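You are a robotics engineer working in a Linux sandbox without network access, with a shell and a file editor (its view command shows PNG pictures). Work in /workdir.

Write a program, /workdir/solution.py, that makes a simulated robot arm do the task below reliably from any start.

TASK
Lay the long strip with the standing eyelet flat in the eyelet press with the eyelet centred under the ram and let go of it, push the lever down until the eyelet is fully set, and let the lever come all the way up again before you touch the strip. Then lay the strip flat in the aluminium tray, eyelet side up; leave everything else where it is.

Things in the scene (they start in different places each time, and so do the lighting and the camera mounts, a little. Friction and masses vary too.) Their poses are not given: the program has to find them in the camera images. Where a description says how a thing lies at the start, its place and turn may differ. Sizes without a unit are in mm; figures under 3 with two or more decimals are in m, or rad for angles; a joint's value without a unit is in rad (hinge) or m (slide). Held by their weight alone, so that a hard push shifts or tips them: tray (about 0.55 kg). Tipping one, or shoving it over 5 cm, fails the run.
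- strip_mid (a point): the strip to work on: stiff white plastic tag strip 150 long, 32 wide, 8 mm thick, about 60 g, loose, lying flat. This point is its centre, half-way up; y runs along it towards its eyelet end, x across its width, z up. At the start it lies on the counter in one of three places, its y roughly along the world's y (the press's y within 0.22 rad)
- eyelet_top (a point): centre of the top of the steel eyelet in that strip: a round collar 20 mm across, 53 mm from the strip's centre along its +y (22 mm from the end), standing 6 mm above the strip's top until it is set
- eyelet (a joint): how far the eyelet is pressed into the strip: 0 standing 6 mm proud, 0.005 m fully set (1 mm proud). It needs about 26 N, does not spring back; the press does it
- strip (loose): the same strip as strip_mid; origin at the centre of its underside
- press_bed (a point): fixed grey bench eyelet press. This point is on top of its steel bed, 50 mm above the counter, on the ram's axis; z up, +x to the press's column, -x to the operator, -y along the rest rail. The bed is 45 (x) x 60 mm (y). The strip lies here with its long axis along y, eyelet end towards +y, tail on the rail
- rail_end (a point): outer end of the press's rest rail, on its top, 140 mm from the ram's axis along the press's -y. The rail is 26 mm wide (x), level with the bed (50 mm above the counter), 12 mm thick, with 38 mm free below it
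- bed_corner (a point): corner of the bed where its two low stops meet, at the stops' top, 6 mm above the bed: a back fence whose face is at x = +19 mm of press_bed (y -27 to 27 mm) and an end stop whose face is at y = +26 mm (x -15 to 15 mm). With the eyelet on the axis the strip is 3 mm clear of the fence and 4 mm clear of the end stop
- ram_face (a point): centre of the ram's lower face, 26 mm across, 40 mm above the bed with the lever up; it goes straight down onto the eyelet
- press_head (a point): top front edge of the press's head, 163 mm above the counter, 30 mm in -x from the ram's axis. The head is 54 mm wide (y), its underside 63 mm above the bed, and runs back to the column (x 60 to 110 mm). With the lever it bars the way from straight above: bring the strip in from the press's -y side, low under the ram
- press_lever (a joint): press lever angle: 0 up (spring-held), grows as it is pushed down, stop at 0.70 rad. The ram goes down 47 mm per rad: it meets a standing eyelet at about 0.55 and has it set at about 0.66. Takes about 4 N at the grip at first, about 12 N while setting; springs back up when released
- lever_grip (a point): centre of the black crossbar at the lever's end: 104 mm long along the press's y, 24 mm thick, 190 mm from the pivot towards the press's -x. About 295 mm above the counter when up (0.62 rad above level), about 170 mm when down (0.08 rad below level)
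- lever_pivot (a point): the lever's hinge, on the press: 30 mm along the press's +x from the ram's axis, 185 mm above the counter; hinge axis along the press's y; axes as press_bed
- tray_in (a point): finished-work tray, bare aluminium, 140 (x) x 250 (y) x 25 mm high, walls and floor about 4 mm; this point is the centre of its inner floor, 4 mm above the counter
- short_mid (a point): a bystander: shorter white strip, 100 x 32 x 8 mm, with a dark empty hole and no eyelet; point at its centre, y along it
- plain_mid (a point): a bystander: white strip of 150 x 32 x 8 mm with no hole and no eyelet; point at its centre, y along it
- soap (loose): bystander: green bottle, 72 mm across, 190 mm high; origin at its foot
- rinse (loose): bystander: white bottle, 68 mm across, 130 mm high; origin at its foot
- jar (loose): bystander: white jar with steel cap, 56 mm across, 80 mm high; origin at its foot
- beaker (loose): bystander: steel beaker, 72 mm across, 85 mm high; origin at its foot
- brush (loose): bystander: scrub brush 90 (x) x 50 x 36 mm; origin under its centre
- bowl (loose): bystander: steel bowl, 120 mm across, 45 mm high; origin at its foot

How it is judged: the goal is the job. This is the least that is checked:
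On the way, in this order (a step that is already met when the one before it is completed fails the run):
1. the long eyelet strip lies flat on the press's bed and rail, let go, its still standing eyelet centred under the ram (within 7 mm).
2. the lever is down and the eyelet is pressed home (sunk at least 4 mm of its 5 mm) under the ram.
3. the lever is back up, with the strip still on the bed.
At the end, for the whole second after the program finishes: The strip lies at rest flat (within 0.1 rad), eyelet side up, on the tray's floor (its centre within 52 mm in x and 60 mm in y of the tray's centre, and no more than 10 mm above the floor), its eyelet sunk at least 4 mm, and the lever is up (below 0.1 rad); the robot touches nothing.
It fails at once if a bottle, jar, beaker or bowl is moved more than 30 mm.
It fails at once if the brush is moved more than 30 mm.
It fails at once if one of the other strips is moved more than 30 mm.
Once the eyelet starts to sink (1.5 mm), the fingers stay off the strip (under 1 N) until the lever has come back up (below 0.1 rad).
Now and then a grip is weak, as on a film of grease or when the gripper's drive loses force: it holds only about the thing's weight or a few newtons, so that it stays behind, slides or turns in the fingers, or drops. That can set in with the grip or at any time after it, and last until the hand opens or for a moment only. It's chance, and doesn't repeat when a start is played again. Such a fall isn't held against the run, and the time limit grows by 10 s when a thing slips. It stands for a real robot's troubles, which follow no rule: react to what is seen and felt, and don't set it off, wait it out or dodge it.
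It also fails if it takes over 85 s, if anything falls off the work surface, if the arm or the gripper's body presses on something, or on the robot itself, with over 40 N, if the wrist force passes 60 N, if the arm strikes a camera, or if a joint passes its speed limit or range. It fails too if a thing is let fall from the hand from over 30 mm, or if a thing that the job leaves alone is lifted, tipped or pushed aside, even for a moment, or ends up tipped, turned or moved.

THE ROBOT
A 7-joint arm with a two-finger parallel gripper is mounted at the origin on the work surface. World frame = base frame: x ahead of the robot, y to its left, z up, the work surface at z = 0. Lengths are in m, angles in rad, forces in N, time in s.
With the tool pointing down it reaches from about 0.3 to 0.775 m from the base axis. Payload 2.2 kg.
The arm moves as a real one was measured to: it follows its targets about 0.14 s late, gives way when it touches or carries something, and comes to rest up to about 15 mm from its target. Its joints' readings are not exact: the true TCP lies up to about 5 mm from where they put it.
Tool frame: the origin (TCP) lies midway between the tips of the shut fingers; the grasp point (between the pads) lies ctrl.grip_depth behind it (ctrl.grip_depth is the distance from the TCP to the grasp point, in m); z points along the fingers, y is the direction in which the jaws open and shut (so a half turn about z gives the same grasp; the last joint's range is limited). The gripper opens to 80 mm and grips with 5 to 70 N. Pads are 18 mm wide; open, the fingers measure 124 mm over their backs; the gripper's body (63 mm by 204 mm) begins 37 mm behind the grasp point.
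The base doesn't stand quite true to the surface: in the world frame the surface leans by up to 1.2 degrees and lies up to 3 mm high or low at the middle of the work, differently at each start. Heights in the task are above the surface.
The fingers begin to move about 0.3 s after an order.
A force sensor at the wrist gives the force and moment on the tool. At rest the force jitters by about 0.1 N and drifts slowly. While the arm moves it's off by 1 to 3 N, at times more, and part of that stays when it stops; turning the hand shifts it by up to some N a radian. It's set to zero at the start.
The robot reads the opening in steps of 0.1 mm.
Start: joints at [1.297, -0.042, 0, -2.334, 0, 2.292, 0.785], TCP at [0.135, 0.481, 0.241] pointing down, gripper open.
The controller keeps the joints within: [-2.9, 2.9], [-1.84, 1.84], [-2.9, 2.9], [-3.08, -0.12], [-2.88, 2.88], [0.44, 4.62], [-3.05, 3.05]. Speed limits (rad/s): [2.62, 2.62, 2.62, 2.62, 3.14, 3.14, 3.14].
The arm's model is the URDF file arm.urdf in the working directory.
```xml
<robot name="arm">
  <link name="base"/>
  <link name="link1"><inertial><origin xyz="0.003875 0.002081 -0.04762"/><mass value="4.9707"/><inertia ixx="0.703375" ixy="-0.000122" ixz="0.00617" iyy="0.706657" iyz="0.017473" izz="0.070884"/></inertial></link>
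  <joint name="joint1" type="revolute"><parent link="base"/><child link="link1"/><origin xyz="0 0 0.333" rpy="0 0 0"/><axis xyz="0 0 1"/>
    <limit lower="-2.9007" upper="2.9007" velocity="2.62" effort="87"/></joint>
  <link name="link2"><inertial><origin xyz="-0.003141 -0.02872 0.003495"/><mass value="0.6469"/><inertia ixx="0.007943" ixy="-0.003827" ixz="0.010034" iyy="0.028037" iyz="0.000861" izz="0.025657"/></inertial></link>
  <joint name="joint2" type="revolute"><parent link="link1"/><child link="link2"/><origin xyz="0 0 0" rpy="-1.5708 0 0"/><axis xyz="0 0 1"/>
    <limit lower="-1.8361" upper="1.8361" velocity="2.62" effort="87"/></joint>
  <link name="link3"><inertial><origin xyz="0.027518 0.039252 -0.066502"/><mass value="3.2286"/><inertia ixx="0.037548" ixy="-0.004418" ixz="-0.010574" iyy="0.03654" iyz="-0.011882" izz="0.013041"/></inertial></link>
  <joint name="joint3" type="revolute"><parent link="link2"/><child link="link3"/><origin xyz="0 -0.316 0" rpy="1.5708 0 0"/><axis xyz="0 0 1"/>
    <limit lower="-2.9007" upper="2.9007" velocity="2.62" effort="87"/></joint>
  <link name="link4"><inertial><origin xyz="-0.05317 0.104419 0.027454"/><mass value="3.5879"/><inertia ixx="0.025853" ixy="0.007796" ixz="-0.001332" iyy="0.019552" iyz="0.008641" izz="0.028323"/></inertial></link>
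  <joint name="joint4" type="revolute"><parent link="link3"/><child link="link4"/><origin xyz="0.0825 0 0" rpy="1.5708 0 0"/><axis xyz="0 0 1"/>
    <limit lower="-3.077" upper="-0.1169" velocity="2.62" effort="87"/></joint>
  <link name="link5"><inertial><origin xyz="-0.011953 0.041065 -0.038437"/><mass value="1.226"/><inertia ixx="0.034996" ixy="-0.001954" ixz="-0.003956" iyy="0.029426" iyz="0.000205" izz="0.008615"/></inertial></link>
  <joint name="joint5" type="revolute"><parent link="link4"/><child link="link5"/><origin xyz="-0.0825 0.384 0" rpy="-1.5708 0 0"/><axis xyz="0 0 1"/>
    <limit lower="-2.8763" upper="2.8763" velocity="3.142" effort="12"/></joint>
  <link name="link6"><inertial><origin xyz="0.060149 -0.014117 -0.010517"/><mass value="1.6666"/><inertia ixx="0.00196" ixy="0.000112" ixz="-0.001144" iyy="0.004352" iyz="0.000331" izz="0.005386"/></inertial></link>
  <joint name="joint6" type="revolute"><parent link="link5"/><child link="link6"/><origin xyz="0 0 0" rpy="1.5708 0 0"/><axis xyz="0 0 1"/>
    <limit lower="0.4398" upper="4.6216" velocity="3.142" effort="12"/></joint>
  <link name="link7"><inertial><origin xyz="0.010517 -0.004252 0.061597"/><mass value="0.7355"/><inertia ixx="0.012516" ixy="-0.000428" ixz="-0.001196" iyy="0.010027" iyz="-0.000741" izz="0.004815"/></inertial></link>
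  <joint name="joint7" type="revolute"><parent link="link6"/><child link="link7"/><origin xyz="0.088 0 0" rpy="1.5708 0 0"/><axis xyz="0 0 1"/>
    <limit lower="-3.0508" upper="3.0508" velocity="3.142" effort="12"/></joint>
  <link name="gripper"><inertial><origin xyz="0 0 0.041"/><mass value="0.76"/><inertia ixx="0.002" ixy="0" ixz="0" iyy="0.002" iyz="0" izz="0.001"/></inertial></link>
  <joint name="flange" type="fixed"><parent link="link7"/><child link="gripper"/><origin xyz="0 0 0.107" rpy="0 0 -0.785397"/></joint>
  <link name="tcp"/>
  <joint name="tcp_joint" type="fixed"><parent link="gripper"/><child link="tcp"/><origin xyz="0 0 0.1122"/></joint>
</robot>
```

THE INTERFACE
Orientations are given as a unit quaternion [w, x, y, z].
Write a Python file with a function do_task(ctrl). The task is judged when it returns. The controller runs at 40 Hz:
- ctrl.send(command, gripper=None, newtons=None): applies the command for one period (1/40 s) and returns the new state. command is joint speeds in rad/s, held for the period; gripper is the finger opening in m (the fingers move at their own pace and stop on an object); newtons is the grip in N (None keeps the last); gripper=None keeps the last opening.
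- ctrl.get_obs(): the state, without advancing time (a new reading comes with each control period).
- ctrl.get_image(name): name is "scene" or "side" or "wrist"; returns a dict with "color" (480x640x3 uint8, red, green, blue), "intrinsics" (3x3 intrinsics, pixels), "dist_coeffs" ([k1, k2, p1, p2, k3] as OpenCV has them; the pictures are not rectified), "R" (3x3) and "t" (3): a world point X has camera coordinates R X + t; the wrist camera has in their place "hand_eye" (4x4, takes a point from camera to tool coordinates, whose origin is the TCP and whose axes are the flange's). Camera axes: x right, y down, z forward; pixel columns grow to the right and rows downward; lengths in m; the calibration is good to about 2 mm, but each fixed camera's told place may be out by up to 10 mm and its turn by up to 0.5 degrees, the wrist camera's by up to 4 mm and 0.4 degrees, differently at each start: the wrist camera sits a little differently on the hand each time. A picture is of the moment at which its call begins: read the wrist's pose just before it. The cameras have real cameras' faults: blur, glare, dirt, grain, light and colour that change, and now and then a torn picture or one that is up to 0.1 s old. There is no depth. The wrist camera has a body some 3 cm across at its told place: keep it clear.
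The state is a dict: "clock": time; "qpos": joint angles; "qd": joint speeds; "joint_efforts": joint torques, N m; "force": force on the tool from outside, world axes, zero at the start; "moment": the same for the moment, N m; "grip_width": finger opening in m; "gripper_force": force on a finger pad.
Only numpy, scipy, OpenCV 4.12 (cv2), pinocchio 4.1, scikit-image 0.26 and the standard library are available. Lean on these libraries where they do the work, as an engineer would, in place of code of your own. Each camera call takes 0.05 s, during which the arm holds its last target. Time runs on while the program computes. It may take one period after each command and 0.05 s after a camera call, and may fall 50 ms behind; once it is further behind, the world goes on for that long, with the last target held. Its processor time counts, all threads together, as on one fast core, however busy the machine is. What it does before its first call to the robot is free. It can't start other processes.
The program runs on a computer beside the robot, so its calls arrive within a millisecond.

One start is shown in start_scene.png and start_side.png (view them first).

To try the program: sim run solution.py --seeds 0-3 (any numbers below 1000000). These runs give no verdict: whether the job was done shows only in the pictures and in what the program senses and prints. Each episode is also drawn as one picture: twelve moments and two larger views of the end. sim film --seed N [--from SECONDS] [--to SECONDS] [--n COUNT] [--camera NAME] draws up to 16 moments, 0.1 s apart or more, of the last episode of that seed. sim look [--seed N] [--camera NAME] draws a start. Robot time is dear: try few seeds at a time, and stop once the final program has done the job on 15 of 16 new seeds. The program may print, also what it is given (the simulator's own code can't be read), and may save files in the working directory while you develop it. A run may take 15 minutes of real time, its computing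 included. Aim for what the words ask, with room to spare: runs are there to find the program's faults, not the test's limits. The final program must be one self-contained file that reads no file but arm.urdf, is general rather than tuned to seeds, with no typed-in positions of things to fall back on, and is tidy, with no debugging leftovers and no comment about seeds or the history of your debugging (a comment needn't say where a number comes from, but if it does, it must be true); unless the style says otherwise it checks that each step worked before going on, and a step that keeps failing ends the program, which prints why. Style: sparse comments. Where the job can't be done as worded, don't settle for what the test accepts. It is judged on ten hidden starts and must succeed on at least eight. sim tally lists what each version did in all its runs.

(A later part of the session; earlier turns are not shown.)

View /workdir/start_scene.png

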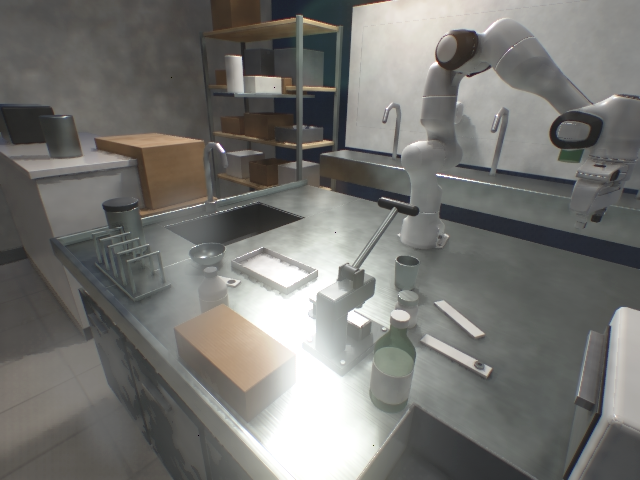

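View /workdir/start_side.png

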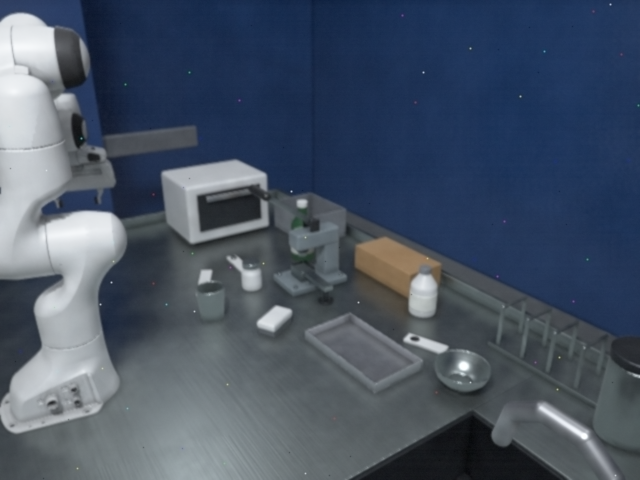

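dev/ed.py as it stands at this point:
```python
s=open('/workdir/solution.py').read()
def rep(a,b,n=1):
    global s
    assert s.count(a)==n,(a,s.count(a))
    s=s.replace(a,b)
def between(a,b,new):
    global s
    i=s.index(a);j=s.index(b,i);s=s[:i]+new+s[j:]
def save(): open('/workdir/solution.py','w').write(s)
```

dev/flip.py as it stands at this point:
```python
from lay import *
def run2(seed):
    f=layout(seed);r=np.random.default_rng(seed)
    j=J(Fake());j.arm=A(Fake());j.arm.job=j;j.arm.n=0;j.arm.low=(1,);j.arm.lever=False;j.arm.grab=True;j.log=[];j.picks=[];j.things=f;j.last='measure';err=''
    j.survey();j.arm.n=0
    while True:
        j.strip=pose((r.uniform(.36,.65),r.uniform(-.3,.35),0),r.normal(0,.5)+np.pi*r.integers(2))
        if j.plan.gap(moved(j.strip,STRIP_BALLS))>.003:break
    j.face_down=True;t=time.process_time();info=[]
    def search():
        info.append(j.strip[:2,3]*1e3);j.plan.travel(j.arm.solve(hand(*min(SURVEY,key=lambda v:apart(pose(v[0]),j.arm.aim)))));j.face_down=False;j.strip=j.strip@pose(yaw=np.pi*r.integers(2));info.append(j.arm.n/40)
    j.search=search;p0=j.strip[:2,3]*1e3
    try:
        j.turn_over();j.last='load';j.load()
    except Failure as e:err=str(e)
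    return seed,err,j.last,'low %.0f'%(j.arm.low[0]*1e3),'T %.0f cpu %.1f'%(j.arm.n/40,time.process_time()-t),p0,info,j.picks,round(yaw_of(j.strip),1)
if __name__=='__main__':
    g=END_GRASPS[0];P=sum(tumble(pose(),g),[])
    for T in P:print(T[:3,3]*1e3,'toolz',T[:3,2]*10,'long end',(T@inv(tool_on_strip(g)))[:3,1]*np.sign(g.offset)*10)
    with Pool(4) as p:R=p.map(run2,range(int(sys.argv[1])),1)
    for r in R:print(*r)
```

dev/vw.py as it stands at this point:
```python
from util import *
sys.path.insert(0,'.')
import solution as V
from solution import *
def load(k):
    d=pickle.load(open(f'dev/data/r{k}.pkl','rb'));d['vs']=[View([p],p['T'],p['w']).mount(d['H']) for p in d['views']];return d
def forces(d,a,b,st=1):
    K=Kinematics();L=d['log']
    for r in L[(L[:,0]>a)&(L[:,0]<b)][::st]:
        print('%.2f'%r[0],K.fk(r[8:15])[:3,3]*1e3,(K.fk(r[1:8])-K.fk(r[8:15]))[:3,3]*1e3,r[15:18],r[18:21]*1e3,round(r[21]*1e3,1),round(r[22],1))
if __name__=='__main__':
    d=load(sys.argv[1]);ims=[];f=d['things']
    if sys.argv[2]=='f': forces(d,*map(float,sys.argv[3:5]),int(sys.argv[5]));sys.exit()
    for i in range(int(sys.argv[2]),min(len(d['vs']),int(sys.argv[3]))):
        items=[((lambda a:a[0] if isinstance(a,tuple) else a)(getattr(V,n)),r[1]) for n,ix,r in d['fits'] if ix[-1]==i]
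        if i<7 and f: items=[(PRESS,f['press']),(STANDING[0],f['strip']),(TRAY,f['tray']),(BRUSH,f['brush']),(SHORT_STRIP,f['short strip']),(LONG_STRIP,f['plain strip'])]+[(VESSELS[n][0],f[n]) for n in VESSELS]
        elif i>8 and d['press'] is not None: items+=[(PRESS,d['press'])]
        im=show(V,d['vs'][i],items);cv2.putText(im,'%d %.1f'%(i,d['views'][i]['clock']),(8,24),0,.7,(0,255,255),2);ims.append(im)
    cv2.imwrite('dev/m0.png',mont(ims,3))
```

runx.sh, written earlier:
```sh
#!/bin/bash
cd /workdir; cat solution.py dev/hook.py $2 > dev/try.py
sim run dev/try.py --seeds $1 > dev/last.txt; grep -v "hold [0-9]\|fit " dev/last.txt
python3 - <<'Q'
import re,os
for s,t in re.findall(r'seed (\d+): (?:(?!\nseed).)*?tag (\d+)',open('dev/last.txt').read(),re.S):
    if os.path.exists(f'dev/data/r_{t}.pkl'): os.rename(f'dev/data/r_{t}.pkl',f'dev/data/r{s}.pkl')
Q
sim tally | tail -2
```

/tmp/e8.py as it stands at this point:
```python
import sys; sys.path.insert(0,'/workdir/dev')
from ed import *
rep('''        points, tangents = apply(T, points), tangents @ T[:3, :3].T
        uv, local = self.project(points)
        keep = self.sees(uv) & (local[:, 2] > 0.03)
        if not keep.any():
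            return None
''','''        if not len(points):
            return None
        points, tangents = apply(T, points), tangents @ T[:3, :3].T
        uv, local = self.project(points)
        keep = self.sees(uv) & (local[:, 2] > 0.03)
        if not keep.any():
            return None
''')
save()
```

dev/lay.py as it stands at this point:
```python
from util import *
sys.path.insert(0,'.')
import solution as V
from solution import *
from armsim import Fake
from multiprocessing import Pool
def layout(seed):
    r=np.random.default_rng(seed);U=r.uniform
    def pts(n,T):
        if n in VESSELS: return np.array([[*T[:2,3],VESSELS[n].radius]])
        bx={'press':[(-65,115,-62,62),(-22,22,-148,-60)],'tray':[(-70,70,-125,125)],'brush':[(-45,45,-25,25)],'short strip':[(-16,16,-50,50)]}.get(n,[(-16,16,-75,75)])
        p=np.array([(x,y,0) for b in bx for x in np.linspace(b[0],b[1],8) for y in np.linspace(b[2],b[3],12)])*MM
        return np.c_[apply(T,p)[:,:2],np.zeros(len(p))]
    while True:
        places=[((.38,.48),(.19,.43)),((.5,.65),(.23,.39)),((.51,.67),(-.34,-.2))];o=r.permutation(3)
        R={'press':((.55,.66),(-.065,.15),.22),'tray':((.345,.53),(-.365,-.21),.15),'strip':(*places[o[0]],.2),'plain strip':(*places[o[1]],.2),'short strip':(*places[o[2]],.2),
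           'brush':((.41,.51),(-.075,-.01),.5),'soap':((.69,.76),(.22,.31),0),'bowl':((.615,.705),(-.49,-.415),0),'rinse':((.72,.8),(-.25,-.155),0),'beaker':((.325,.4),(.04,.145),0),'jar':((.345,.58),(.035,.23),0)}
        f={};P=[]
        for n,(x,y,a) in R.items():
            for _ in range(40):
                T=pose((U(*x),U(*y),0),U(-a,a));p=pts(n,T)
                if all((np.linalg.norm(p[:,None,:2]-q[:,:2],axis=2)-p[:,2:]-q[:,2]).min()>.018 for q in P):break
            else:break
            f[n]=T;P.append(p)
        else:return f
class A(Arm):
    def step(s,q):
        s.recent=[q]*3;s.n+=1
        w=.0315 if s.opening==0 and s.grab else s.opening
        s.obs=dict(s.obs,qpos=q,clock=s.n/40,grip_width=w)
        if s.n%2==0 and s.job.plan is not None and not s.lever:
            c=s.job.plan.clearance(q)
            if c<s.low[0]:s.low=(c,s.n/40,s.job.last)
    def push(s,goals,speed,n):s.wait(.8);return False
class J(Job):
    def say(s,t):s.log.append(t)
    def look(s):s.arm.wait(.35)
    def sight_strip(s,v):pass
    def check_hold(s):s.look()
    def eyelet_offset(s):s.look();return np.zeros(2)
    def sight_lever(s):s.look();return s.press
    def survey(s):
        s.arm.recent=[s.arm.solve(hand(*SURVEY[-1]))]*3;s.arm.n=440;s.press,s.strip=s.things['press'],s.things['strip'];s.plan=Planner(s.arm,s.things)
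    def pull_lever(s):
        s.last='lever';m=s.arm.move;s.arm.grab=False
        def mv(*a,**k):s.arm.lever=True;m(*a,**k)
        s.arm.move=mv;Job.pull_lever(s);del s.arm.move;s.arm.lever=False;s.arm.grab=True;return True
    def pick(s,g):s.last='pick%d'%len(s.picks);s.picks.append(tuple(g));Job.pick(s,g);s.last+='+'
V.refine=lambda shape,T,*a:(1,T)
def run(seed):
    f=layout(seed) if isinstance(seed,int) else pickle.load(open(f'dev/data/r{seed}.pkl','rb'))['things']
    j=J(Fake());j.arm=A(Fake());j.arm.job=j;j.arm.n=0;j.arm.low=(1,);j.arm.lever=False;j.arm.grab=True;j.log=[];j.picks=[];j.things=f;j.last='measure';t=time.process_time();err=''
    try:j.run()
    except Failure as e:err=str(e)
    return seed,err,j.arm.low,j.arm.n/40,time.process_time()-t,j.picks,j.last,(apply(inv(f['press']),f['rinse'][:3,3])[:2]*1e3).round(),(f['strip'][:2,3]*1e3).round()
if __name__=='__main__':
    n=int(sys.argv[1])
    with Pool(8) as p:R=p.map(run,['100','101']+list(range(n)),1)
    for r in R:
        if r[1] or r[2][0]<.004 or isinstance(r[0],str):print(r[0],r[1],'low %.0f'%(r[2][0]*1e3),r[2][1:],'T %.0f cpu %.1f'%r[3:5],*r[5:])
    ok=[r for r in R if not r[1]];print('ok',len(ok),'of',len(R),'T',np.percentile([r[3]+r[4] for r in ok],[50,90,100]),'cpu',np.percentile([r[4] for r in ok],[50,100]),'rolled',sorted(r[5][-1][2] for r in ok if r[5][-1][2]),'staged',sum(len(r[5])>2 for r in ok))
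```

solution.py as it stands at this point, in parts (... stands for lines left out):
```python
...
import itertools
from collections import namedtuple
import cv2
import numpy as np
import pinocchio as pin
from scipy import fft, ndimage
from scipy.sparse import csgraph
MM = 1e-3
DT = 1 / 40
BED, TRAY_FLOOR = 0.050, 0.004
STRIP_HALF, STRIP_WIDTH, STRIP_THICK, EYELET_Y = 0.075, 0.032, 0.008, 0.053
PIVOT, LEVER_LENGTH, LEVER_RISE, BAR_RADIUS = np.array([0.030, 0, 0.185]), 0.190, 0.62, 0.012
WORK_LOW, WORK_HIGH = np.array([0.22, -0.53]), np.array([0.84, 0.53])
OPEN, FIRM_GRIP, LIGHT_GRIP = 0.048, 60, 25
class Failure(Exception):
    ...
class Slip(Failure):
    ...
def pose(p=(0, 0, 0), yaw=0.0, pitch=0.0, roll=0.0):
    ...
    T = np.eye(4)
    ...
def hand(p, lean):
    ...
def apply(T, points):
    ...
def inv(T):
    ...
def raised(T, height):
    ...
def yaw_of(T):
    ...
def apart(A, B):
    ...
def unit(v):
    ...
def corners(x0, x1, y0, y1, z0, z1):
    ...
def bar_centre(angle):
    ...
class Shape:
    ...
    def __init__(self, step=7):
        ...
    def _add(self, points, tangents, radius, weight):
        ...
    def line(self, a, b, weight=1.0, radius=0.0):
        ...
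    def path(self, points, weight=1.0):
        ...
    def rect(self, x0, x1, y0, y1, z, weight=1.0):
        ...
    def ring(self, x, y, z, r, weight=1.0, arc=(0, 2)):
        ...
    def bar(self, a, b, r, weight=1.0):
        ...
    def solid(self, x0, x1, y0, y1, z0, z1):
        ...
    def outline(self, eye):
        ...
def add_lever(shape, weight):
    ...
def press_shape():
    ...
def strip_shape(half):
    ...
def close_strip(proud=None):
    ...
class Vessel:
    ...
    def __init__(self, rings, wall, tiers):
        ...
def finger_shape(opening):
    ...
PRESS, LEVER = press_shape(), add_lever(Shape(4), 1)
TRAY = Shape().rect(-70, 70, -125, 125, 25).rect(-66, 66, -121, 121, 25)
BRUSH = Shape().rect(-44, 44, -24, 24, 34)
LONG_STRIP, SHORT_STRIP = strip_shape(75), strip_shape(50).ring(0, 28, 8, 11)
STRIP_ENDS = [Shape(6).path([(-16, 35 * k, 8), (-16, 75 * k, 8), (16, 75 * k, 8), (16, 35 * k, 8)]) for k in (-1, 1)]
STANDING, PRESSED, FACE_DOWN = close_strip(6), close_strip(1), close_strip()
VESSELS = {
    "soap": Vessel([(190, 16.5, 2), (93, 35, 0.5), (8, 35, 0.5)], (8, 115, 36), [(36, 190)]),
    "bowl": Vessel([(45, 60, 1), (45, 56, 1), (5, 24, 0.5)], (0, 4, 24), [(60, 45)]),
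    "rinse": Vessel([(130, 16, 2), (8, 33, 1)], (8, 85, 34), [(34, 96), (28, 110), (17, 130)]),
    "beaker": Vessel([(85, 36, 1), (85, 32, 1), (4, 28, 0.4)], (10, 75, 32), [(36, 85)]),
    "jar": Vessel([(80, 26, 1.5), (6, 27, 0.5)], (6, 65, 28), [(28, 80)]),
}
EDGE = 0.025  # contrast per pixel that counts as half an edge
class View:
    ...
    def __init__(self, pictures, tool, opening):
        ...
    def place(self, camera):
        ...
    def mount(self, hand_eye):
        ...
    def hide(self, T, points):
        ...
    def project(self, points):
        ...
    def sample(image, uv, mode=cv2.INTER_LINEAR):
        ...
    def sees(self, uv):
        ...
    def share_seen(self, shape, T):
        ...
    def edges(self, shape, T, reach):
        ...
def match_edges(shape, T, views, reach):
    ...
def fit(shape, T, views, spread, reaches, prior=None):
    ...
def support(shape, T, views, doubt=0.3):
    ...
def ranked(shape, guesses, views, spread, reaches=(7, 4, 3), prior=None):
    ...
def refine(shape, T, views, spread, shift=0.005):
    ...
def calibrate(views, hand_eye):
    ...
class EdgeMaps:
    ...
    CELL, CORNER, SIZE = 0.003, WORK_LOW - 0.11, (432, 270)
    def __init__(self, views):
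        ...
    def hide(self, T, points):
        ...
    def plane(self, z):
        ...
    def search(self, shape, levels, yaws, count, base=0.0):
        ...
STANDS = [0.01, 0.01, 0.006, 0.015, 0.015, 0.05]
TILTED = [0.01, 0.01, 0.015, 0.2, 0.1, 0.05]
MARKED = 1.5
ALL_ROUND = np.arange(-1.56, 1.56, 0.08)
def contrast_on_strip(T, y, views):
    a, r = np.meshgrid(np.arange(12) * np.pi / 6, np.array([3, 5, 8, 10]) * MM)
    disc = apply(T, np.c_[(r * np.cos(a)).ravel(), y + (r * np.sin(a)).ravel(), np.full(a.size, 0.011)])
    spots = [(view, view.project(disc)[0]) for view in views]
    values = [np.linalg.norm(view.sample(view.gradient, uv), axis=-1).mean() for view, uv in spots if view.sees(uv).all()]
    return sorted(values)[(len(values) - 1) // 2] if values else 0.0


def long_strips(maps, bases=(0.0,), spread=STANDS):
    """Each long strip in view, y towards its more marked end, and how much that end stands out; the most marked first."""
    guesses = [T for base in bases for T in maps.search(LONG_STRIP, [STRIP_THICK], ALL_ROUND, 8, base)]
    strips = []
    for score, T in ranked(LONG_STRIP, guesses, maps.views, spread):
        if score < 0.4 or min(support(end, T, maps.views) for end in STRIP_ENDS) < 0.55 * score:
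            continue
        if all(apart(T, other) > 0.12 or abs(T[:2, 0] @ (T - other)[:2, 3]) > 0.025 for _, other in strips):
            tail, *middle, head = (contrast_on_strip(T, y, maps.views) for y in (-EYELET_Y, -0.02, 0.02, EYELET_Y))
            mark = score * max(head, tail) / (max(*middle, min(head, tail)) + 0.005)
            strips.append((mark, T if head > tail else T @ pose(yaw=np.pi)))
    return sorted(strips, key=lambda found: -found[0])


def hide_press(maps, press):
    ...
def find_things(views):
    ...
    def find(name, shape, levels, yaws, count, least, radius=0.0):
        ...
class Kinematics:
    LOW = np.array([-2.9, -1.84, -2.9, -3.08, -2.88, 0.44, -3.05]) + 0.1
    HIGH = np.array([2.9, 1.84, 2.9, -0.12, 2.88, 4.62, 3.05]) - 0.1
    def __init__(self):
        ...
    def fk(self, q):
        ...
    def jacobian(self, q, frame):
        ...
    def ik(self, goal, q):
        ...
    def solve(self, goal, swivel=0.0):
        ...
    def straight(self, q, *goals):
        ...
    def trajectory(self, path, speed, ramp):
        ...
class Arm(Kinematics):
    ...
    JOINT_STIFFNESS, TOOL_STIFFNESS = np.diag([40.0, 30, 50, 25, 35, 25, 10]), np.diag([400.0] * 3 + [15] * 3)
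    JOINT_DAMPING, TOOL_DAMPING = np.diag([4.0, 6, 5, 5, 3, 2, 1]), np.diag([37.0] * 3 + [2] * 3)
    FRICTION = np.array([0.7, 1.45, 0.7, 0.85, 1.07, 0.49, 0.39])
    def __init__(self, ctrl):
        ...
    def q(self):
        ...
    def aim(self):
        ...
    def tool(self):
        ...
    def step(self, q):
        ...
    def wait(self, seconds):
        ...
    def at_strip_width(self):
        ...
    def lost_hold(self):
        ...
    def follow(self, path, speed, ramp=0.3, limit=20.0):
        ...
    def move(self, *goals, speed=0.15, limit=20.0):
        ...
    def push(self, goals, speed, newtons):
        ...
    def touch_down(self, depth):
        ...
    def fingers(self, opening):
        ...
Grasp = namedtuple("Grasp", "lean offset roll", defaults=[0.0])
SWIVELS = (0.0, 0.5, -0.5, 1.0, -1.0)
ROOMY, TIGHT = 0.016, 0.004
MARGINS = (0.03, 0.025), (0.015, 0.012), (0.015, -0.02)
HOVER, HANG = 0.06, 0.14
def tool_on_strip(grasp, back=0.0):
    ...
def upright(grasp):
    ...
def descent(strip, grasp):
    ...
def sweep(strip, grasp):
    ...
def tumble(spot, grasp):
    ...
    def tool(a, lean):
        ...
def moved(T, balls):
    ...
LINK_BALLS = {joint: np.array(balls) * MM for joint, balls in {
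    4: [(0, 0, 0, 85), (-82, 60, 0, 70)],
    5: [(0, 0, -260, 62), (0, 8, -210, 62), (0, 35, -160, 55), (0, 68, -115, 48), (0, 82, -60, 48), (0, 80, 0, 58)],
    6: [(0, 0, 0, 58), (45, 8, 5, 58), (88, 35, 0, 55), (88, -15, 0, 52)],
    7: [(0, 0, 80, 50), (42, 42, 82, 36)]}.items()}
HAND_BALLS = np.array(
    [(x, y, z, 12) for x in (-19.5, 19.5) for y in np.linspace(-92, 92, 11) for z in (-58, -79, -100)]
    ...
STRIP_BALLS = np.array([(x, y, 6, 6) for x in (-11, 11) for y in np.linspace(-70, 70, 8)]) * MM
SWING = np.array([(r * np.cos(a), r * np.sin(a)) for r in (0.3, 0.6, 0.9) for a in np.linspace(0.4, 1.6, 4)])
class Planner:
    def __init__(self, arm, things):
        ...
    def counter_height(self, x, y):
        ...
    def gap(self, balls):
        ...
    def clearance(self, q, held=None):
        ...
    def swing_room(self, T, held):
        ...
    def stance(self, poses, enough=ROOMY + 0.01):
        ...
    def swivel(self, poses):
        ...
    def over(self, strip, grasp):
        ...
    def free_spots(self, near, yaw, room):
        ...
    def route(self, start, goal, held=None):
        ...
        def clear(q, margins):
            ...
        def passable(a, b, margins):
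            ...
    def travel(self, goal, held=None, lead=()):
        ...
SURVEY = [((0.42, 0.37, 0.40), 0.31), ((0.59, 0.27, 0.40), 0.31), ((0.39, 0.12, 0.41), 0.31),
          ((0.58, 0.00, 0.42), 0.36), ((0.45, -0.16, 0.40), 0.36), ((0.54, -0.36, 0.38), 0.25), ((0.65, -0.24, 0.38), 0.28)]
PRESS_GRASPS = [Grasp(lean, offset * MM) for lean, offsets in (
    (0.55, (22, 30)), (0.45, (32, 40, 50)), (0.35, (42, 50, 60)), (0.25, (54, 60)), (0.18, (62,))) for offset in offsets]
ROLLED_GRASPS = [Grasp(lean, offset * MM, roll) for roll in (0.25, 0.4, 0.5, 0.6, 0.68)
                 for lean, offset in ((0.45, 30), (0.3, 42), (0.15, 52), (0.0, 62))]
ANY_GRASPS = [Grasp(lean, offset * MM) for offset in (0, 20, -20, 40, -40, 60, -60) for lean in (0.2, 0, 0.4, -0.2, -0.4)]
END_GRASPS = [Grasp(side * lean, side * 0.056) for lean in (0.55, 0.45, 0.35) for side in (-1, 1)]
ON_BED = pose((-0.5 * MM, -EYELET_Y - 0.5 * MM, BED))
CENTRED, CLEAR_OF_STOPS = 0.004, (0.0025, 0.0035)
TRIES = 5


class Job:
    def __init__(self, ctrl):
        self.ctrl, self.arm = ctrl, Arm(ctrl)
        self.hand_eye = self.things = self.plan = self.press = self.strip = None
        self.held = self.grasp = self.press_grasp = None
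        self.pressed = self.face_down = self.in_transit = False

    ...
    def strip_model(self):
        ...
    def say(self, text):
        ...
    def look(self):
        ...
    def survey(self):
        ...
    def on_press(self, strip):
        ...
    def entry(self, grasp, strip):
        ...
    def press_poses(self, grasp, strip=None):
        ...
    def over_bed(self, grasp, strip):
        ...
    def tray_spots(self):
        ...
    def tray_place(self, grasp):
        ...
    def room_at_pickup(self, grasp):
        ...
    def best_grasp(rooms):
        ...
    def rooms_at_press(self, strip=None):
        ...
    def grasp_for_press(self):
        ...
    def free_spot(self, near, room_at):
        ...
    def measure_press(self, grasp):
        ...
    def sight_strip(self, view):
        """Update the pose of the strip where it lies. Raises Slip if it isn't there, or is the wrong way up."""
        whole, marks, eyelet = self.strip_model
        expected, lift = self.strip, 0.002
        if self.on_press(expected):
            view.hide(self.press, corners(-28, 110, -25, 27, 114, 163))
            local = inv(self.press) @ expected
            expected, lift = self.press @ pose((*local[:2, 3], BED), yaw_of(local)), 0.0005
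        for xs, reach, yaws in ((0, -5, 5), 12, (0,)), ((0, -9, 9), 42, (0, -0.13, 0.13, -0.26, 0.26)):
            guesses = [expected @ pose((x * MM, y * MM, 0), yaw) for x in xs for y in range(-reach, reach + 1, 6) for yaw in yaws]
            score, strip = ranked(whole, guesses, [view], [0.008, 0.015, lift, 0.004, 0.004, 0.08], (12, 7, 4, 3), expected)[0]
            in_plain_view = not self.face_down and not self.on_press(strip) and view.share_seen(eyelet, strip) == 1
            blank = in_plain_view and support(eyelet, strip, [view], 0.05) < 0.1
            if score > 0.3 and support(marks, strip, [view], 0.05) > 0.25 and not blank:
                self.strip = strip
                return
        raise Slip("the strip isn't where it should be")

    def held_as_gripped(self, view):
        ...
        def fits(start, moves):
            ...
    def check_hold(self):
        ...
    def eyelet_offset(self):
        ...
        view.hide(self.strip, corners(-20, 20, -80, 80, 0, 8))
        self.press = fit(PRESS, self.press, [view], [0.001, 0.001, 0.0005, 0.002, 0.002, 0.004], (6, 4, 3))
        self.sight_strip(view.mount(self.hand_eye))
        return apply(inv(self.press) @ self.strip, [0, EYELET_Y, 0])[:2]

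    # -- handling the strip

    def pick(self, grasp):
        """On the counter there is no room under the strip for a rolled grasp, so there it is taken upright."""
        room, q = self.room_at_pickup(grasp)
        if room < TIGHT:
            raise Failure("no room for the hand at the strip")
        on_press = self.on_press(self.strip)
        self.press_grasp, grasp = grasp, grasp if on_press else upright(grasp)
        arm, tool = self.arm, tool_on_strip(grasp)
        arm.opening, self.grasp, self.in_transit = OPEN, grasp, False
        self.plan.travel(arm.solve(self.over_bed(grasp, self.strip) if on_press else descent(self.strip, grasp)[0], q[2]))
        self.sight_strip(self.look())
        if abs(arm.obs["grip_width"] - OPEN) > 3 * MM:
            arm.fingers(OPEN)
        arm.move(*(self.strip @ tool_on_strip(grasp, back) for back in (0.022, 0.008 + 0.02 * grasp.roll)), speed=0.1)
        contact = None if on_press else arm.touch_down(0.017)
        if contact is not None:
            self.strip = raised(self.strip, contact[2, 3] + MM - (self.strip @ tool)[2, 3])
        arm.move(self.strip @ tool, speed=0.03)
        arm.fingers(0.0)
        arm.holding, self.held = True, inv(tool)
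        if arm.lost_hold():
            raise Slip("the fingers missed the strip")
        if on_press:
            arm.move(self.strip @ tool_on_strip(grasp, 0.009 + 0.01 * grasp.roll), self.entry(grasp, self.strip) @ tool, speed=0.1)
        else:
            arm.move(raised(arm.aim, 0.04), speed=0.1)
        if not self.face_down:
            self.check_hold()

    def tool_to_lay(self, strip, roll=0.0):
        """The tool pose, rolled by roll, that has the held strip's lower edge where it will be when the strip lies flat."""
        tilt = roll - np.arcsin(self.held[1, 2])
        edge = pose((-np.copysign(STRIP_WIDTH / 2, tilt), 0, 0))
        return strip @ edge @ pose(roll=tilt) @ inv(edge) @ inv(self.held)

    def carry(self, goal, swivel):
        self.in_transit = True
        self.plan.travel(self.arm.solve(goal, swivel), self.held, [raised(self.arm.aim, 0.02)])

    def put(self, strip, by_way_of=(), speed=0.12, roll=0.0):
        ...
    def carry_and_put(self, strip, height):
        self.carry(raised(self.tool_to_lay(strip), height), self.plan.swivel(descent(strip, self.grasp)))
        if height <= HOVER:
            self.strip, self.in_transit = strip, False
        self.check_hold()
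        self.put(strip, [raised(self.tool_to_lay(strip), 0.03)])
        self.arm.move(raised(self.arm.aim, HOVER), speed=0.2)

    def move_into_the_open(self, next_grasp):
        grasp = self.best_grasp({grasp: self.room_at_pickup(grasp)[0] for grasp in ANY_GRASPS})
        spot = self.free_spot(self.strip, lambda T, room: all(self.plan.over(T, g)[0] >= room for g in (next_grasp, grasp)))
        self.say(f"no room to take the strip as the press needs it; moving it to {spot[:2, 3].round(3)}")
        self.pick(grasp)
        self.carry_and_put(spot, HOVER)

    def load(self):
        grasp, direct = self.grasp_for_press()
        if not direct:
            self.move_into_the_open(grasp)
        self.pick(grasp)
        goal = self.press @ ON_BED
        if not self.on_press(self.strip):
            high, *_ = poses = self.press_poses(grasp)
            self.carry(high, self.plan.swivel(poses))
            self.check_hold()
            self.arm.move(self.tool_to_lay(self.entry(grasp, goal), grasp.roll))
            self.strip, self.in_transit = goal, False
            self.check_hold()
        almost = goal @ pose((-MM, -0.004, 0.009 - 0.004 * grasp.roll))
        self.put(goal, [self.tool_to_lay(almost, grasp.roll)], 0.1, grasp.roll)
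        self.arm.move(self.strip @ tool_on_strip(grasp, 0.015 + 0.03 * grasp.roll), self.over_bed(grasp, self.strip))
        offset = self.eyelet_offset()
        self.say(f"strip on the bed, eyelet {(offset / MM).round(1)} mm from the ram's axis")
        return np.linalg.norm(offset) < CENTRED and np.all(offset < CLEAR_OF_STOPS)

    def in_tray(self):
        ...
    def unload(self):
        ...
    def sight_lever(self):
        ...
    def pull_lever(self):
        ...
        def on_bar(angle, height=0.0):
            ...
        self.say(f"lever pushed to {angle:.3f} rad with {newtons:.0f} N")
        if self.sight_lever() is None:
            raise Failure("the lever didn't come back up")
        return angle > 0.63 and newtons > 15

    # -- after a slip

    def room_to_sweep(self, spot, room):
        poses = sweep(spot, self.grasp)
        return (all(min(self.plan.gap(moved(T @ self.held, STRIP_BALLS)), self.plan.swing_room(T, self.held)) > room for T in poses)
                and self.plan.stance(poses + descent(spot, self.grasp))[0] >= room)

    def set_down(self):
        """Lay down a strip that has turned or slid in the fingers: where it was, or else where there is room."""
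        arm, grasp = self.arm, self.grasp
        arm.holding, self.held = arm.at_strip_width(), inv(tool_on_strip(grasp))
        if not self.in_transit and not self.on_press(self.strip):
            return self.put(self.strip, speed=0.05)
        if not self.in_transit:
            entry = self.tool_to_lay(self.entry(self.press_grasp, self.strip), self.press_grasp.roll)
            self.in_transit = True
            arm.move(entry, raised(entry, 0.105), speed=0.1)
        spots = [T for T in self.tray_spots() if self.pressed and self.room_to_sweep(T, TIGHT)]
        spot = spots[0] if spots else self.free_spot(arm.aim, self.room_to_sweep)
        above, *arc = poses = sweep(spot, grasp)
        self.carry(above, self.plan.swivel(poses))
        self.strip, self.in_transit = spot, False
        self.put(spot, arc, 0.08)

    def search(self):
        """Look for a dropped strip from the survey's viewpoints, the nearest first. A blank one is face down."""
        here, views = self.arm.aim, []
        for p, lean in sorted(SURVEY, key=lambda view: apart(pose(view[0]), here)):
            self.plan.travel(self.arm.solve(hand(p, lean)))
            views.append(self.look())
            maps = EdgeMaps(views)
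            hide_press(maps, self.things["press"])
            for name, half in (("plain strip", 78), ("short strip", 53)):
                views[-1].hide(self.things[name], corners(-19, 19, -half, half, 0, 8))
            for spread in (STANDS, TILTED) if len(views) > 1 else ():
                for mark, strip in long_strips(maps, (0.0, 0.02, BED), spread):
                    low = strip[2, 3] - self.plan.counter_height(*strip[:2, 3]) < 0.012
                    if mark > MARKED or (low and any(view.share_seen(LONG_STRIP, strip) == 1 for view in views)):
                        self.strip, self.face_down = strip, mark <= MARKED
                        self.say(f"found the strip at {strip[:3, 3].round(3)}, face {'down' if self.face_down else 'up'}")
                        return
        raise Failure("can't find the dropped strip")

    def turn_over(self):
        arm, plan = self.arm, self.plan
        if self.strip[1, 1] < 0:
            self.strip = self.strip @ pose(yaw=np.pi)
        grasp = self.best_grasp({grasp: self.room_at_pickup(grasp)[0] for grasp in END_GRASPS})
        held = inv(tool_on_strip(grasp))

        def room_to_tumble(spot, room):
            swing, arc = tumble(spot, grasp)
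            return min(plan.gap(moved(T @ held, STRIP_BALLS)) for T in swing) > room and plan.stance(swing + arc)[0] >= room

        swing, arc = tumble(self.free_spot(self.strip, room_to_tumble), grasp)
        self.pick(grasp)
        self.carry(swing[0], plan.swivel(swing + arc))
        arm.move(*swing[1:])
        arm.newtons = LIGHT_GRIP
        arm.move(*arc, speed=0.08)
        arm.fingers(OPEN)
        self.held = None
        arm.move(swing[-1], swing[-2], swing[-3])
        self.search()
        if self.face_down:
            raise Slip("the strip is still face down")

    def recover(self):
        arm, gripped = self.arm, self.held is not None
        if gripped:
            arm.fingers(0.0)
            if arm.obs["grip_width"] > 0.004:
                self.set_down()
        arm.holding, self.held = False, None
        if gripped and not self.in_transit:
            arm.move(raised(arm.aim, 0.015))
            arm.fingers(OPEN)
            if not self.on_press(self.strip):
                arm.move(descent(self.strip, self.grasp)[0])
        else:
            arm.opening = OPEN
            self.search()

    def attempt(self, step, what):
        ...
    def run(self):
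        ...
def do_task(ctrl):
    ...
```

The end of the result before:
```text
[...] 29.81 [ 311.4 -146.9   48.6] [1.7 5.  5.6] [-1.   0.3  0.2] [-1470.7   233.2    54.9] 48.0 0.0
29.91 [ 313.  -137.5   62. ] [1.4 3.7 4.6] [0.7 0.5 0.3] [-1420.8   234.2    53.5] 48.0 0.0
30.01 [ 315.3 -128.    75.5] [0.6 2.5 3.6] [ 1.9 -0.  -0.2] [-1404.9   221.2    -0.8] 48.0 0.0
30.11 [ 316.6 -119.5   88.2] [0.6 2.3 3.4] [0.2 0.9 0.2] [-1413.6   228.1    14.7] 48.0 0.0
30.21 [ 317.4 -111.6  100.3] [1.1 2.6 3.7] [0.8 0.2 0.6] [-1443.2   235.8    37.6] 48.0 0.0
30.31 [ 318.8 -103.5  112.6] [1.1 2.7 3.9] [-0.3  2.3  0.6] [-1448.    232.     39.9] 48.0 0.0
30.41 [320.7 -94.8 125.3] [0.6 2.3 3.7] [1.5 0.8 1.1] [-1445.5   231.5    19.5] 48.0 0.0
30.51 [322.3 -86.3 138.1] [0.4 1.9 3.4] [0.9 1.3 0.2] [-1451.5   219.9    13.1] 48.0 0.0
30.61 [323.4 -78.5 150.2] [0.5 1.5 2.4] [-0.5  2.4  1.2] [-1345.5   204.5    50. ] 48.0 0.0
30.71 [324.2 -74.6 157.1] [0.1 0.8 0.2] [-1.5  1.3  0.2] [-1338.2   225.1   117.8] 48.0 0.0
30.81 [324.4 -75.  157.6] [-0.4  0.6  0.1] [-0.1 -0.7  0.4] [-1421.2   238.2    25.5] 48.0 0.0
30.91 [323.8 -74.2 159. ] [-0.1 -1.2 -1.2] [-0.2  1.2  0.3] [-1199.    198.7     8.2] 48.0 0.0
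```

```bash
cd /workdir && cat > /tmp/e13.py <<'P'
import sys; sys.path.insert(0,'/workdir/dev')
from ed import *
between('    def turn_over(self):','''        self.pick(grasp)
        self.carry(swing[0]''','''    def plan_tumble(self):
        """The face-down strip's pose, the grasp to take it with, and the tool poses that turn it over."""
        plan, room = self.plan, 2 * TIGHT
        spots = list(plan.free_spots(self.strip, yaw_of(self.press), room))
        ends = sorted((self.strip, self.strip @ pose(yaw=np.pi)), key=lambda T: -T[1, 1])
        for grasp in END_GRASPS:
            strip = next((T for T in ends if plan.over(T, grasp)[0] >= TIGHT), None)
            for spot in spots if strip is not None else ():
                swing, arc = tumble(spot, grasp)
                if (min(plan.gap(moved(T @ inv(tool_on_strip(grasp)), STRIP_BALLS)) for T in swing) > room
                        and all(plan.stance(poses, room)[0] >= room for poses in (arc[-1:], swing + arc))):
                    return strip, grasp, swing, arc
        raise Failure("the strip lies face down, and there is no room to turn it over")

    def turn_over(self):
        arm = self.arm
        self.strip, grasp, swing, arc = self.plan_tumble()
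''')
rep('self.carry(swing[0], plan.swivel(swing + arc))','self.carry(swing[0], self.plan.swivel(swing + arc))')
rep('for lean in (0.55, 0.45, 0.35) for side','for lean in (0.55, 0.42) for side')
between('def long_strips(','    strips = []','''def long_strips(maps, bases=(0.0,), spreads=(STANDS,)):
    """Each long strip in view, y towards its more marked end, and how much that end stands out; the most marked first."""
    guesses = [T for base in bases for T in maps.search(LONG_STRIP, [STRIP_THICK], ALL_ROUND, 8, base)]
''')
rep('''    for score, T in ranked(LONG_STRIP, guesses, maps.views, spread):
''','''    for score, T in (found for spread in spreads for found in ranked(LONG_STRIP, guesses, maps.views, spread)):
''')
rep('''            for spread in (STANDS, TILTED) if len(views) > 1 else ():
                for mark, strip in long_strips(maps, (0.0, 0.02, BED), spread):
                    low = strip[2, 3] - self.plan.counter_height(*strip[:2, 3]) < 0.012
                    if mark > MARKED or (low and any(view.share_seen(LONG_STRIP, strip) == 1 for view in views)):
                        self.strip, self.face_down = strip, mark <= MARKED
                        self.say(f"found the strip at {strip[:3, 3].round(3)}, face {'down' if self.face_down else 'up'}")
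                        return
''','''            for mark, strip in long_strips(maps, (0.0, 0.02, BED), (STANDS, TILTED)) if len(views) > 1 else ():
                low = strip[2, 3] - self.plan.counter_height(*strip[:2, 3]) < 0.012
                if mark > MARKED or (low and any(view.share_seen(LONG_STRIP, strip) == 1 for view in views)):
                    self.strip, self.face_down = strip, mark <= MARKED
                    self.say(f"found the strip at {strip[:3, 3].round(3)}, face {'down' if self.face_down else 'up'}")
                    return
''')
rep('''        arm.move(swing[-1], swing[-2], swing[-3])
''','''        arm.move(swing[-1], swing[-2], speed=0.25)
''')
save()
P
python3 /tmp/e13.py; OMP_NUM_THREADS=1 python3 dev/flip.py 40 | cut -c1-120 | tail -40 | awk '{print}' | grep -c "no room"; OMP_NUM_THREADS=1 python3 dev/flip.py 40 | tail -40 | grep -o "low [-0-9]* T [0-9]* cpu [0-9.]*" | tr '\n' ';'
cat > dev/flip_first.py <<'P'

_mp = Job.measure_press
def _m(self, g):
    _mp(self, g); self.face_down = True
    try: self.turn_over()
    except Slip as s:
        self.say('dev: ' + str(s))
        if self.held is not None: self.recover()
Job.measure_press = _m
P
dev/runx.sh 104 dev/flip_first.py; grep "fit " dev/last.txt
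```

```text
19
low 19 T 43 cpu 1.9;low 1000 T 0 cpu 0.1;low 5 T 40 cpu 1.3;low 1000 T 0 cpu 0.1;low 12 T 32 cpu 1.3;low 1000 T 0 cpu 0.1;low 1000 T 0 cpu 0.1;low 13 T 28 cpu 1.0;low 1000 T 0 cpu 0.1;low 1000 T 0 cpu 0.0;low 10 T 44 cpu 2.0;low 8 T 7 cpu 0.3;low 16 T 38 cpu 1.1;low 7 T 39 cpu 1.7;low 1000 T 0 cpu 0.1;low 14 T 38 cpu 1.5;low 19 T 38 cpu 1.2;low 1000 T 0 cpu 1.1;low 1000 T 0 cpu 0.4;low 1000 T 0 cpu 0.2;low 17 T 29 cpu 1.0;low 1000 T 0 cpu 0.1;low 8 T 27 cpu 0.6;low 1000 T 0 cpu 0.0;low 1000 T 0 cpu 0.0;low 15 T 28 cpu 0.9;low 1000 T 0 cpu 0.1;low 17 T 38 cpu 1.0;low 9 T 41 cpu 1.9;low 8 T 41 cpu 1.0;low 1000 T 0 cpu 0.6;low 9 T 25 cpu 0.7;low 1000 T 0 cpu 0.3;low 1000 T 0 cpu 0.8;low 16 T 41 cpu 1.4;low 10 T 31 cpu 0.9;low 1000 T 0 cpu 0.1;low 1000 T 0 cpu 0.8;low 14 T 28 cpu 1.3;low 9 T 31 cpu 1.4;seed 104: ran (70.88 s, 6.55 s of it while the program computed)
  peaks (forces smoothed over 0.04 s; joint_speed as a share of its limit): {'wrist_N': 25.76, 'joint_speed': 0.54}
  printed:
      8.2 s  found the press at [0.575 0.04 ], the strip at [0.548 0.261] and the tray at [ 0.485 -0.329]
     13.9 s  pick Grasp(lean=-0.55, offset=-0.056, roll=0.0) room 25
     20.1 s    picked w=31.1
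     21.1 s  dev: the strip left the fingers
     24.5 s  found the strip at [0.492 0.311 0.005], face up
     24.5 s  no room to take the strip as the press needs it; moving it to [0.495 0.35 ]
     24.5 s  pick Grasp(lean=0.2, offset=0.0, roll=0.0) room 41
     30.3 s    picked w=31.2
     34.7 s  pick Grasp(lean=0.55, offset=0.022, roll=0.0) room 30
     39.7 s    picked w=31.1
     47.5 s  strip on the bed, eyelet [-0.3 -0.8] mm from the ram's axis
     57.4 s  lever pushed to 0.660 rad with 24 N
     57.7 s  pick Grasp(lean=0.45, offset=0.032, roll=0.0) room 18
     63.3 s    picked w=31.2
     69.5 s  strip at [-0.  1.] mm from the tray's centre
     69.5 s  done
    tag 33304 steps 60.4
seed 104 drawn, picture: /workdir/pics/film_48_104.png
1 run
version 21, dev/try.py: 1 runs, on seeds 104; peak wrist force 26 N, highest fall 25 mm, largest shift of a thing to be left alone 0 mm
The program as it stands hasn't run.
            fit PRESS [7] 0.35 [-0.2  1.9 -1.3  2.1 -0.8  7.2]
            fit PRESS [7, 8] 0.47 [ 0.5  0.   1.6 -2.6 -4.4 -3.7]
            fit FACE_DOWN [9] 0.5 [ 2.4 -2.1  4.1 -1.7  0.  14. ]
                marks 0.57        fit STANDING [12] 0.5 [-1.2  3.1 -0.8 -0.2 -0.2 -3.5]
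                marks 0.67        fit STANDING [15] 0.59 [-0.2  2.  -0.6  0.6 -0.2 -2.5]
                marks 0.42        fit STANDING [19] 0.49 [-0.4 -0.2  0.2  0.5 -0.2 -3.9]
            fit LEVER [20] 0.58 [ 1.4 -2.5 -2.2  0.  -0.  -1. ]
            fit LEVER [21] 0.57 [ 1.5 -2.3 -2.  -0.  -0.  -0.9]
                marks 0.61        fit PRESSED [22] 0.56 [-0.  -0.   0.3  0.7 -0.3  0.8]
                marks 0.73        fit PRESSED [25] 0.52 [-0.6  0.7 -0.5 -0.2 -0.2 -2.5]
```

```bash
cd /workdir && python3 dev/vw.py 104 f 19 21.5 2; sim film --seed 104 --from 19.6 --to 21.2 --n 12 --camera side
```

```text
19.01 [541.6 316.4  10.3] [-0.1  0.1  0.8] [-1.  -0.   1.2] [ 450.8  320.4 -109. ] 48.0 0.7
19.06 [541.6 316.4  10.3] [-0.1  0.1  0.8] [-1.1  0.1  1.2] [451.6 316.7 -98.8] 48.0 0.6
19.11 [541.6 316.4  10.3] [-0.1  0.1  0.7] [-1.1  0.1  0.9] [ 484.6  328.4 -100. ] 48.0 0.6
19.16 [541.6 316.5  10.3] [-0.1  0.1  0.7] [-0.7  0.6  0.9] [602.2 233.6 -53.5] 47.3 0.5
19.21 [541.5 316.6  10.4] [-0.1 -0.1  0.6] [-0.5  0.7  0.8] [645.  222.2 -47.9] 43.9 0.3
19.26 [541.5 316.8  10.4] [-0.  -0.2  0.6] [-0.2  0.7  0.3] [691.4 212.3 -37.7] 39.5 0.2
19.31 [541.5 316.8  10.5] [-0.  -0.3  0.6] [-0.5  0.6  0.3] [706.1 192.  -31.7] 34.7 0.2
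19.36 [541.5 316.8  10.5] [-0.  -0.2  0.6] [-0.6  0.8  0.1] [733.6 198.4 -39.7] 31.1 60.0
19.41 [541.5 316.7  10.5] [-0.  -0.2  0.6] [-0.6  0.8  0. ] [759.5 197.4 -41.5] 30.9 60.0
19.46 [541.5 316.7  10.5] [-0.  -0.2  0.6] [-0.6  0.8 -0.1] [754.7 203.2 -29.6] 30.9 60.0
19.51 [541.5 316.8  10.5] [-0.1 -0.2  0.9] [-0.6  0.4 -0.7] [777.6 208.  -46.3] 30.9 60.0
19.56 [541.8 316.9  11.1] [-0.3 -0.4  1.7] [-0.3  0.4 -1.6] [833.1 192.1 -30.4] 31.3 31.8
19.61 [542.4 317.3  12.9] [-0.9 -0.7  2.8] [ 0.9  1.2 -1.8] [882.6 166.6  -6.2] 31.5 23.7
19.66 [542.9 317.3  16.4] [-1.5 -0.7  3.6] [-0.1  0.9 -1. ] [883.3 143.3   6.2] 31.5 22.9
19.71 [543.2 317.   21.2] [-1.7 -0.4  3.6] [-0.1  0.1 -0.3] [812.8 143.8  10.7] 31.5 22.8
19.76 [543.  316.8  26.6] [-1.5 -0.2  3.2] [ 0.2  0.6 -0. ] [800.4 143.9   9. ] 31.3 22.8
19.81 [542.7 316.6  32. ] [-1.2 -0.1  2.8] [-0.2  0.6  0.2] [810.5 160.6  -3.2] 31.3 22.8
19.86 [542.5 316.3  37.2] [-1.   0.2  2.5] [ 0.2 -0.4 -0.1] [792.4 153.9  -4.4] 31.2 22.8
19.91 [542.4 316.1  42.2] [-0.9  0.4  2.2] [-0.2 -0.6 -0.1] [780.  139.3   9.9] 31.2 22.8
19.96 [542.2 316.   46.5] [-0.7  0.6  1.4] [-0.5 -0.2 -0.3] [767.1 142.7   1.6] 31.1 22.8
20.01 [542.1 315.8  49.7] [-0.6  0.7  0.4] [-0.4  0.8 -0.4] [741.2 135.6  -5.8] 31.1 22.8
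20.06 [542.1 315.9  51.3] [-0.6  0.6 -0.4] [-0.1  0.5  0.3] [725.2 128.    1.6] 31.1 22.8
20.11 [541.9 316.2  51.4] [-0.5  0.3 -0.3] [-0.2  0.5 -1. ] [751.  193.1 -24.2] 31.1 22.8
20.43 [541.6 316.6  51.2] [-0.2 -0.  -0.1] [ 0.4  0.7 -0.2] [791.3 150.3   8.2] 31.1 22.8
20.48 [541.6 316.6  51.2] [-0.2 -0.   0.4] [ 0.4  0.7 -0.3] [797.2 144.3  18.6] 31.1 22.8
20.52 [541.6 316.7  51.7] [-0.5 -0.1  2.1] [ 0.3  0.4 -1.3] [860.7 159.    3.5] 31.1 22.8
20.57 [541.4 316.8  54.2] [-1.4  0.1  4.6] [ 0.8  0.9 -3.2] [892.3 119.3  33.9] 31.1 22.8
20.62 [540.2 317.2  60. ] [-3.1  0.1  7.5] [ 0.8  0.7 -3.6] [910.7  67.7  58.3] 31.1 22.8
20.68 [537.1 318.   70.1] [-5.3 -0.   9.8] [ 0.8 -1.  -3.2] [920.4   3.1 103. ] 30.9 22.8
20.73 [531.1 318.9  84.1] [-7.2 -0.4 10.9] [ 1.3  0.5 -3.7] [909.2 -39.  123.3] 30.8 22.8
20.77 [521.8 319.5 100.9] [-8.1 -0.9 10.7] [ 2.5  1.7 -0.5] [870.  -13.9 102.1] 30.4 22.8
20.82 [509.9 319.5 119. ] [-7.5 -1.6  9.9] [ 1.1  4.  -1.6] [815.9 182.3 -30.4] 26.9 0.0
20.88 [497.1 318.4 137.4] [-5.5 -1.9  8.2] [0.  0.9 0.1] [829.6 187.7  16.3] 16.9 0.0
20.93 [485.6 315.9 154.2] [-2.1 -1.2  4.8] [-3.8 -0.   2.5] [ 640.9  300.1 -118.1] 7.2 0.0
20.98 [477.4 313.3 167.2] [ 0.4 -0.1  1.7] [-1.   0.7  2.6] [ 592.9  271.5 -101.2] 2.5 0.0
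21.02 [472.7 311.1 175.8] [ 1.6  0.9 -0.5] [0.9 0.4 3. ] [579.8 221.7 -74.2] 0.9 0.0
21.07 [470.8 309.7 180.1] [ 2.   1.8 -2. ] [-1.  -0.5  2.8] [ 559.3  229.4 -101.2] 0.5 0.0
21.12 [471.  309.6 180.1] [ 1.8  2.  -2. ] [0.7 0.1 2.9] [715.7  45.2  32.7] 0.5 0.0
21.18 [471.2 309.8 177.8] [1.6 1.7 0.3] [ 0.7  0.5 -0.2] [814.4 118.9   8.2] 0.5 0.0
21.23 [471.3 310.1 176.2] [1.5 1.4 1.9] [-0.2  0.6 -0.9] [818.9 130.  -18.7] 0.5 0.0
21.27 [471.5 310.7 176.3] [1.3 0.8 1.8] [-0.3  0.5  0.1] [730.7 159.  -40.9] 0.5 0.0
21.32 [472.  311.3 177.3] [0.8 0.2 0.7] [-0.   1.4 -0.1] [776.  110.7  -5. ] 0.5 0.0
21.38 [472.4 311.7 178.3] [ 0.4 -0.2 -0.2] [0.7 1.  0.5] [750.4  72.3  18.9] 0.5 0.0
21.43 [472.5 311.8 178.6] [ 0.3 -0.2 -0.5] [0.1 0.8 0.7] [738.8  90.4   8.9] 0.5 0.0
21.48 [472.5 311.7 178.6] [ 0.3 -0.2 -0.5] [-0.2  0.4 -0.4] [761.2 112.2  -3.5] 0.5 0.0
picture: /workdir/pics/part_15_104.png
```

```bash
cd /workdir && cat > /tmp/e14.py <<'P'
import sys; sys.path.insert(0,'/workdir/dev')
from ed import *
rep('self.pressed = self.face_down = self.in_transit = False','self.pressed = self.face_down = False')
rep('''    def pick(self, grasp):
        """On the counter''','''    def grip_and_lift(self, grasp):
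        """On the counter''')
rep('arm.opening, self.grasp, self.in_transit = OPEN, grasp, False','arm.opening, self.grasp = OPEN, grasp')
rep('''    def tool_to_lay(''','''    def pick(self, grasp):
        for _ in range(TRIES):
            self.grip_and_lift(grasp)
            if self.arm.obs["gripper_force"] > 0.75 * FIRM_GRIP:
                return
            self.say("the grip is weak; putting the strip back")
            self.put(self.strip, speed=0.06, roll=self.grasp.roll)
            self.arm.move(self.strip @ tool_on_strip(self.grasp, 0.025))
        raise Failure(f"no firm grip in {TRIES} tries")

    def tool_to_lay(''')
rep('''        self.in_transit = True
        self.plan.travel(self.arm.solve(goal''','''        self.plan.travel(self.arm.solve(goal''')
rep('self.strip, self.in_transit = strip, False','self.strip = strip')
rep('self.strip, self.in_transit = goal, False','self.strip = goal')
rep('self.strip, self.in_transit = spot, False','self.strip = spot')
rep('''    def room_to_sweep(''','''    def near_strip(self):
        """Whether the hand is close to where the strip last lay, or is about to be laid."""
        gap = (self.arm.aim - self.strip @ tool_on_strip(self.grasp))[:3, 3]
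        return np.hypot(*gap[:2]) < (0.09 if self.on_press(self.strip) else 0.02) and gap[2] < 0.075

    def room_to_sweep(''')
rep('''        if not self.in_transit and not self.on_press(self.strip):
            return self.put(self.strip, speed=0.05)
        if not self.in_transit:
            entry = self.tool_to_lay(self.entry(self.press_grasp, self.strip), self.press_grasp.roll)
            self.in_transit = True
''','''        if self.near_strip():
            if not self.on_press(self.strip):
                return self.put(self.strip, speed=0.05)
            entry = self.tool_to_lay(self.entry(self.press_grasp, self.strip), self.press_grasp.roll)
''')
rep('if gripped and not self.in_transit:','if gripped and self.near_strip():')
save()
P
python3 /tmp/e14.py; grep -n in_transit solution.py; sed -i 's/clock=s.n\/40,grip_width=w)/clock=s.n\/40,grip_width=w,gripper_force=60)/' dev/lay.py; OMP_NUM_THREADS=1 python3 dev/lay.py 120;  dev/runx.sh 104 dev/flip_first.py
```

```text
100  low 16 (57.25, 'pick2+') T 59 cpu 2.1 [(0.2, 0.0, 0.0), (0.55, 0.022, 0.0), (0.45, 0.032, 0.0)] pick2+ [ 184. -216.] [ 647. -304.]
101  low 11 (39.95, 'pick1') T 48 cpu 2.0 [(0.3, 0.042, 0.6), (0.3, 0.042, 0.6)] pick1+ [  91. -126.] [ 566. -232.]
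68 no room for the hand at the strip low 29 (13.4, 'measure') T 14 cpu 0.4 [(0.2, 0.04, 0.0)] pick0 [  52. -275.] [592. 258.]
ok 121 of 122 T [57.1 61.  62.8] cpu [2.1 3.6] rolled [0.25, 0.4, 0.5, 0.5, 0.5, 0.5, 0.5, 0.5, 0.6, 0.68] staged 64
seed 104: ran (104.87 s, 7.02 s of it while the program computed)
  peaks (forces smoothed over 0.04 s; joint_speed as a share of its limit): {'wrist_N': 25.91, 'joint_speed': 0.63}
  printed:
      8.2 s  found the press at [0.575 0.04 ], the strip at [0.548 0.261] and the tray at [ 0.485 -0.329]
     13.8 s  pick Grasp(lean=-0.55, offset=-0.056, roll=0.0) room 25
     20.0 s    picked w=30.9
     32.2 s  found the strip at [ 0.318 -0.077  0.003], face down
     32.2 s  dev: the strip is still face down
     32.2 s  pick Grasp(lean=-0.55, offset=-0.056, roll=0.0) room 27
     39.1 s  the strip left the fingers
     41.1 s  pick Grasp(lean=-0.55, offset=-0.056, roll=0.0) room 23
     45.3 s    picked w=31.2
     56.4 s  found the strip at [ 0.32  -0.07   0.001], face up
     56.4 s  no room to take the strip as the press needs it; moving it to [ 0.32  -0.125]
     56.4 s  pick Grasp(lean=-0.2, offset=0.0, roll=0.0) room 18
     63.9 s    picked w=31.2
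     69.5 s  pick Grasp(lean=0.55, offset=0.022, roll=0.0) room 17
     75.0 s    picked w=30.9
     81.6 s  strip on the bed, eyelet [-0.3 -1.2] mm from the ram's axis
     91.5 s  lever pushed to 0.660 rad with 24 N
     91.7 s  pick Grasp(lean=0.45, offset=0.032, roll=0.0) room 18
     97.4 s    picked w=31.2
    103.5 s  strip at [-0.  1.] mm from the tray's centre
    103.5 s  done
    tag 33304 steps 93.5
seed 104 drawn, picture: /workdir/pics/film_49_104.png
1 run
version 22, dev/try.py: 1 runs, on seeds 104; peak wrist force 26 N, highest fall 5 mm, largest shift of a thing to be left alone 0 mm
The program as it stands hasn't run.
```

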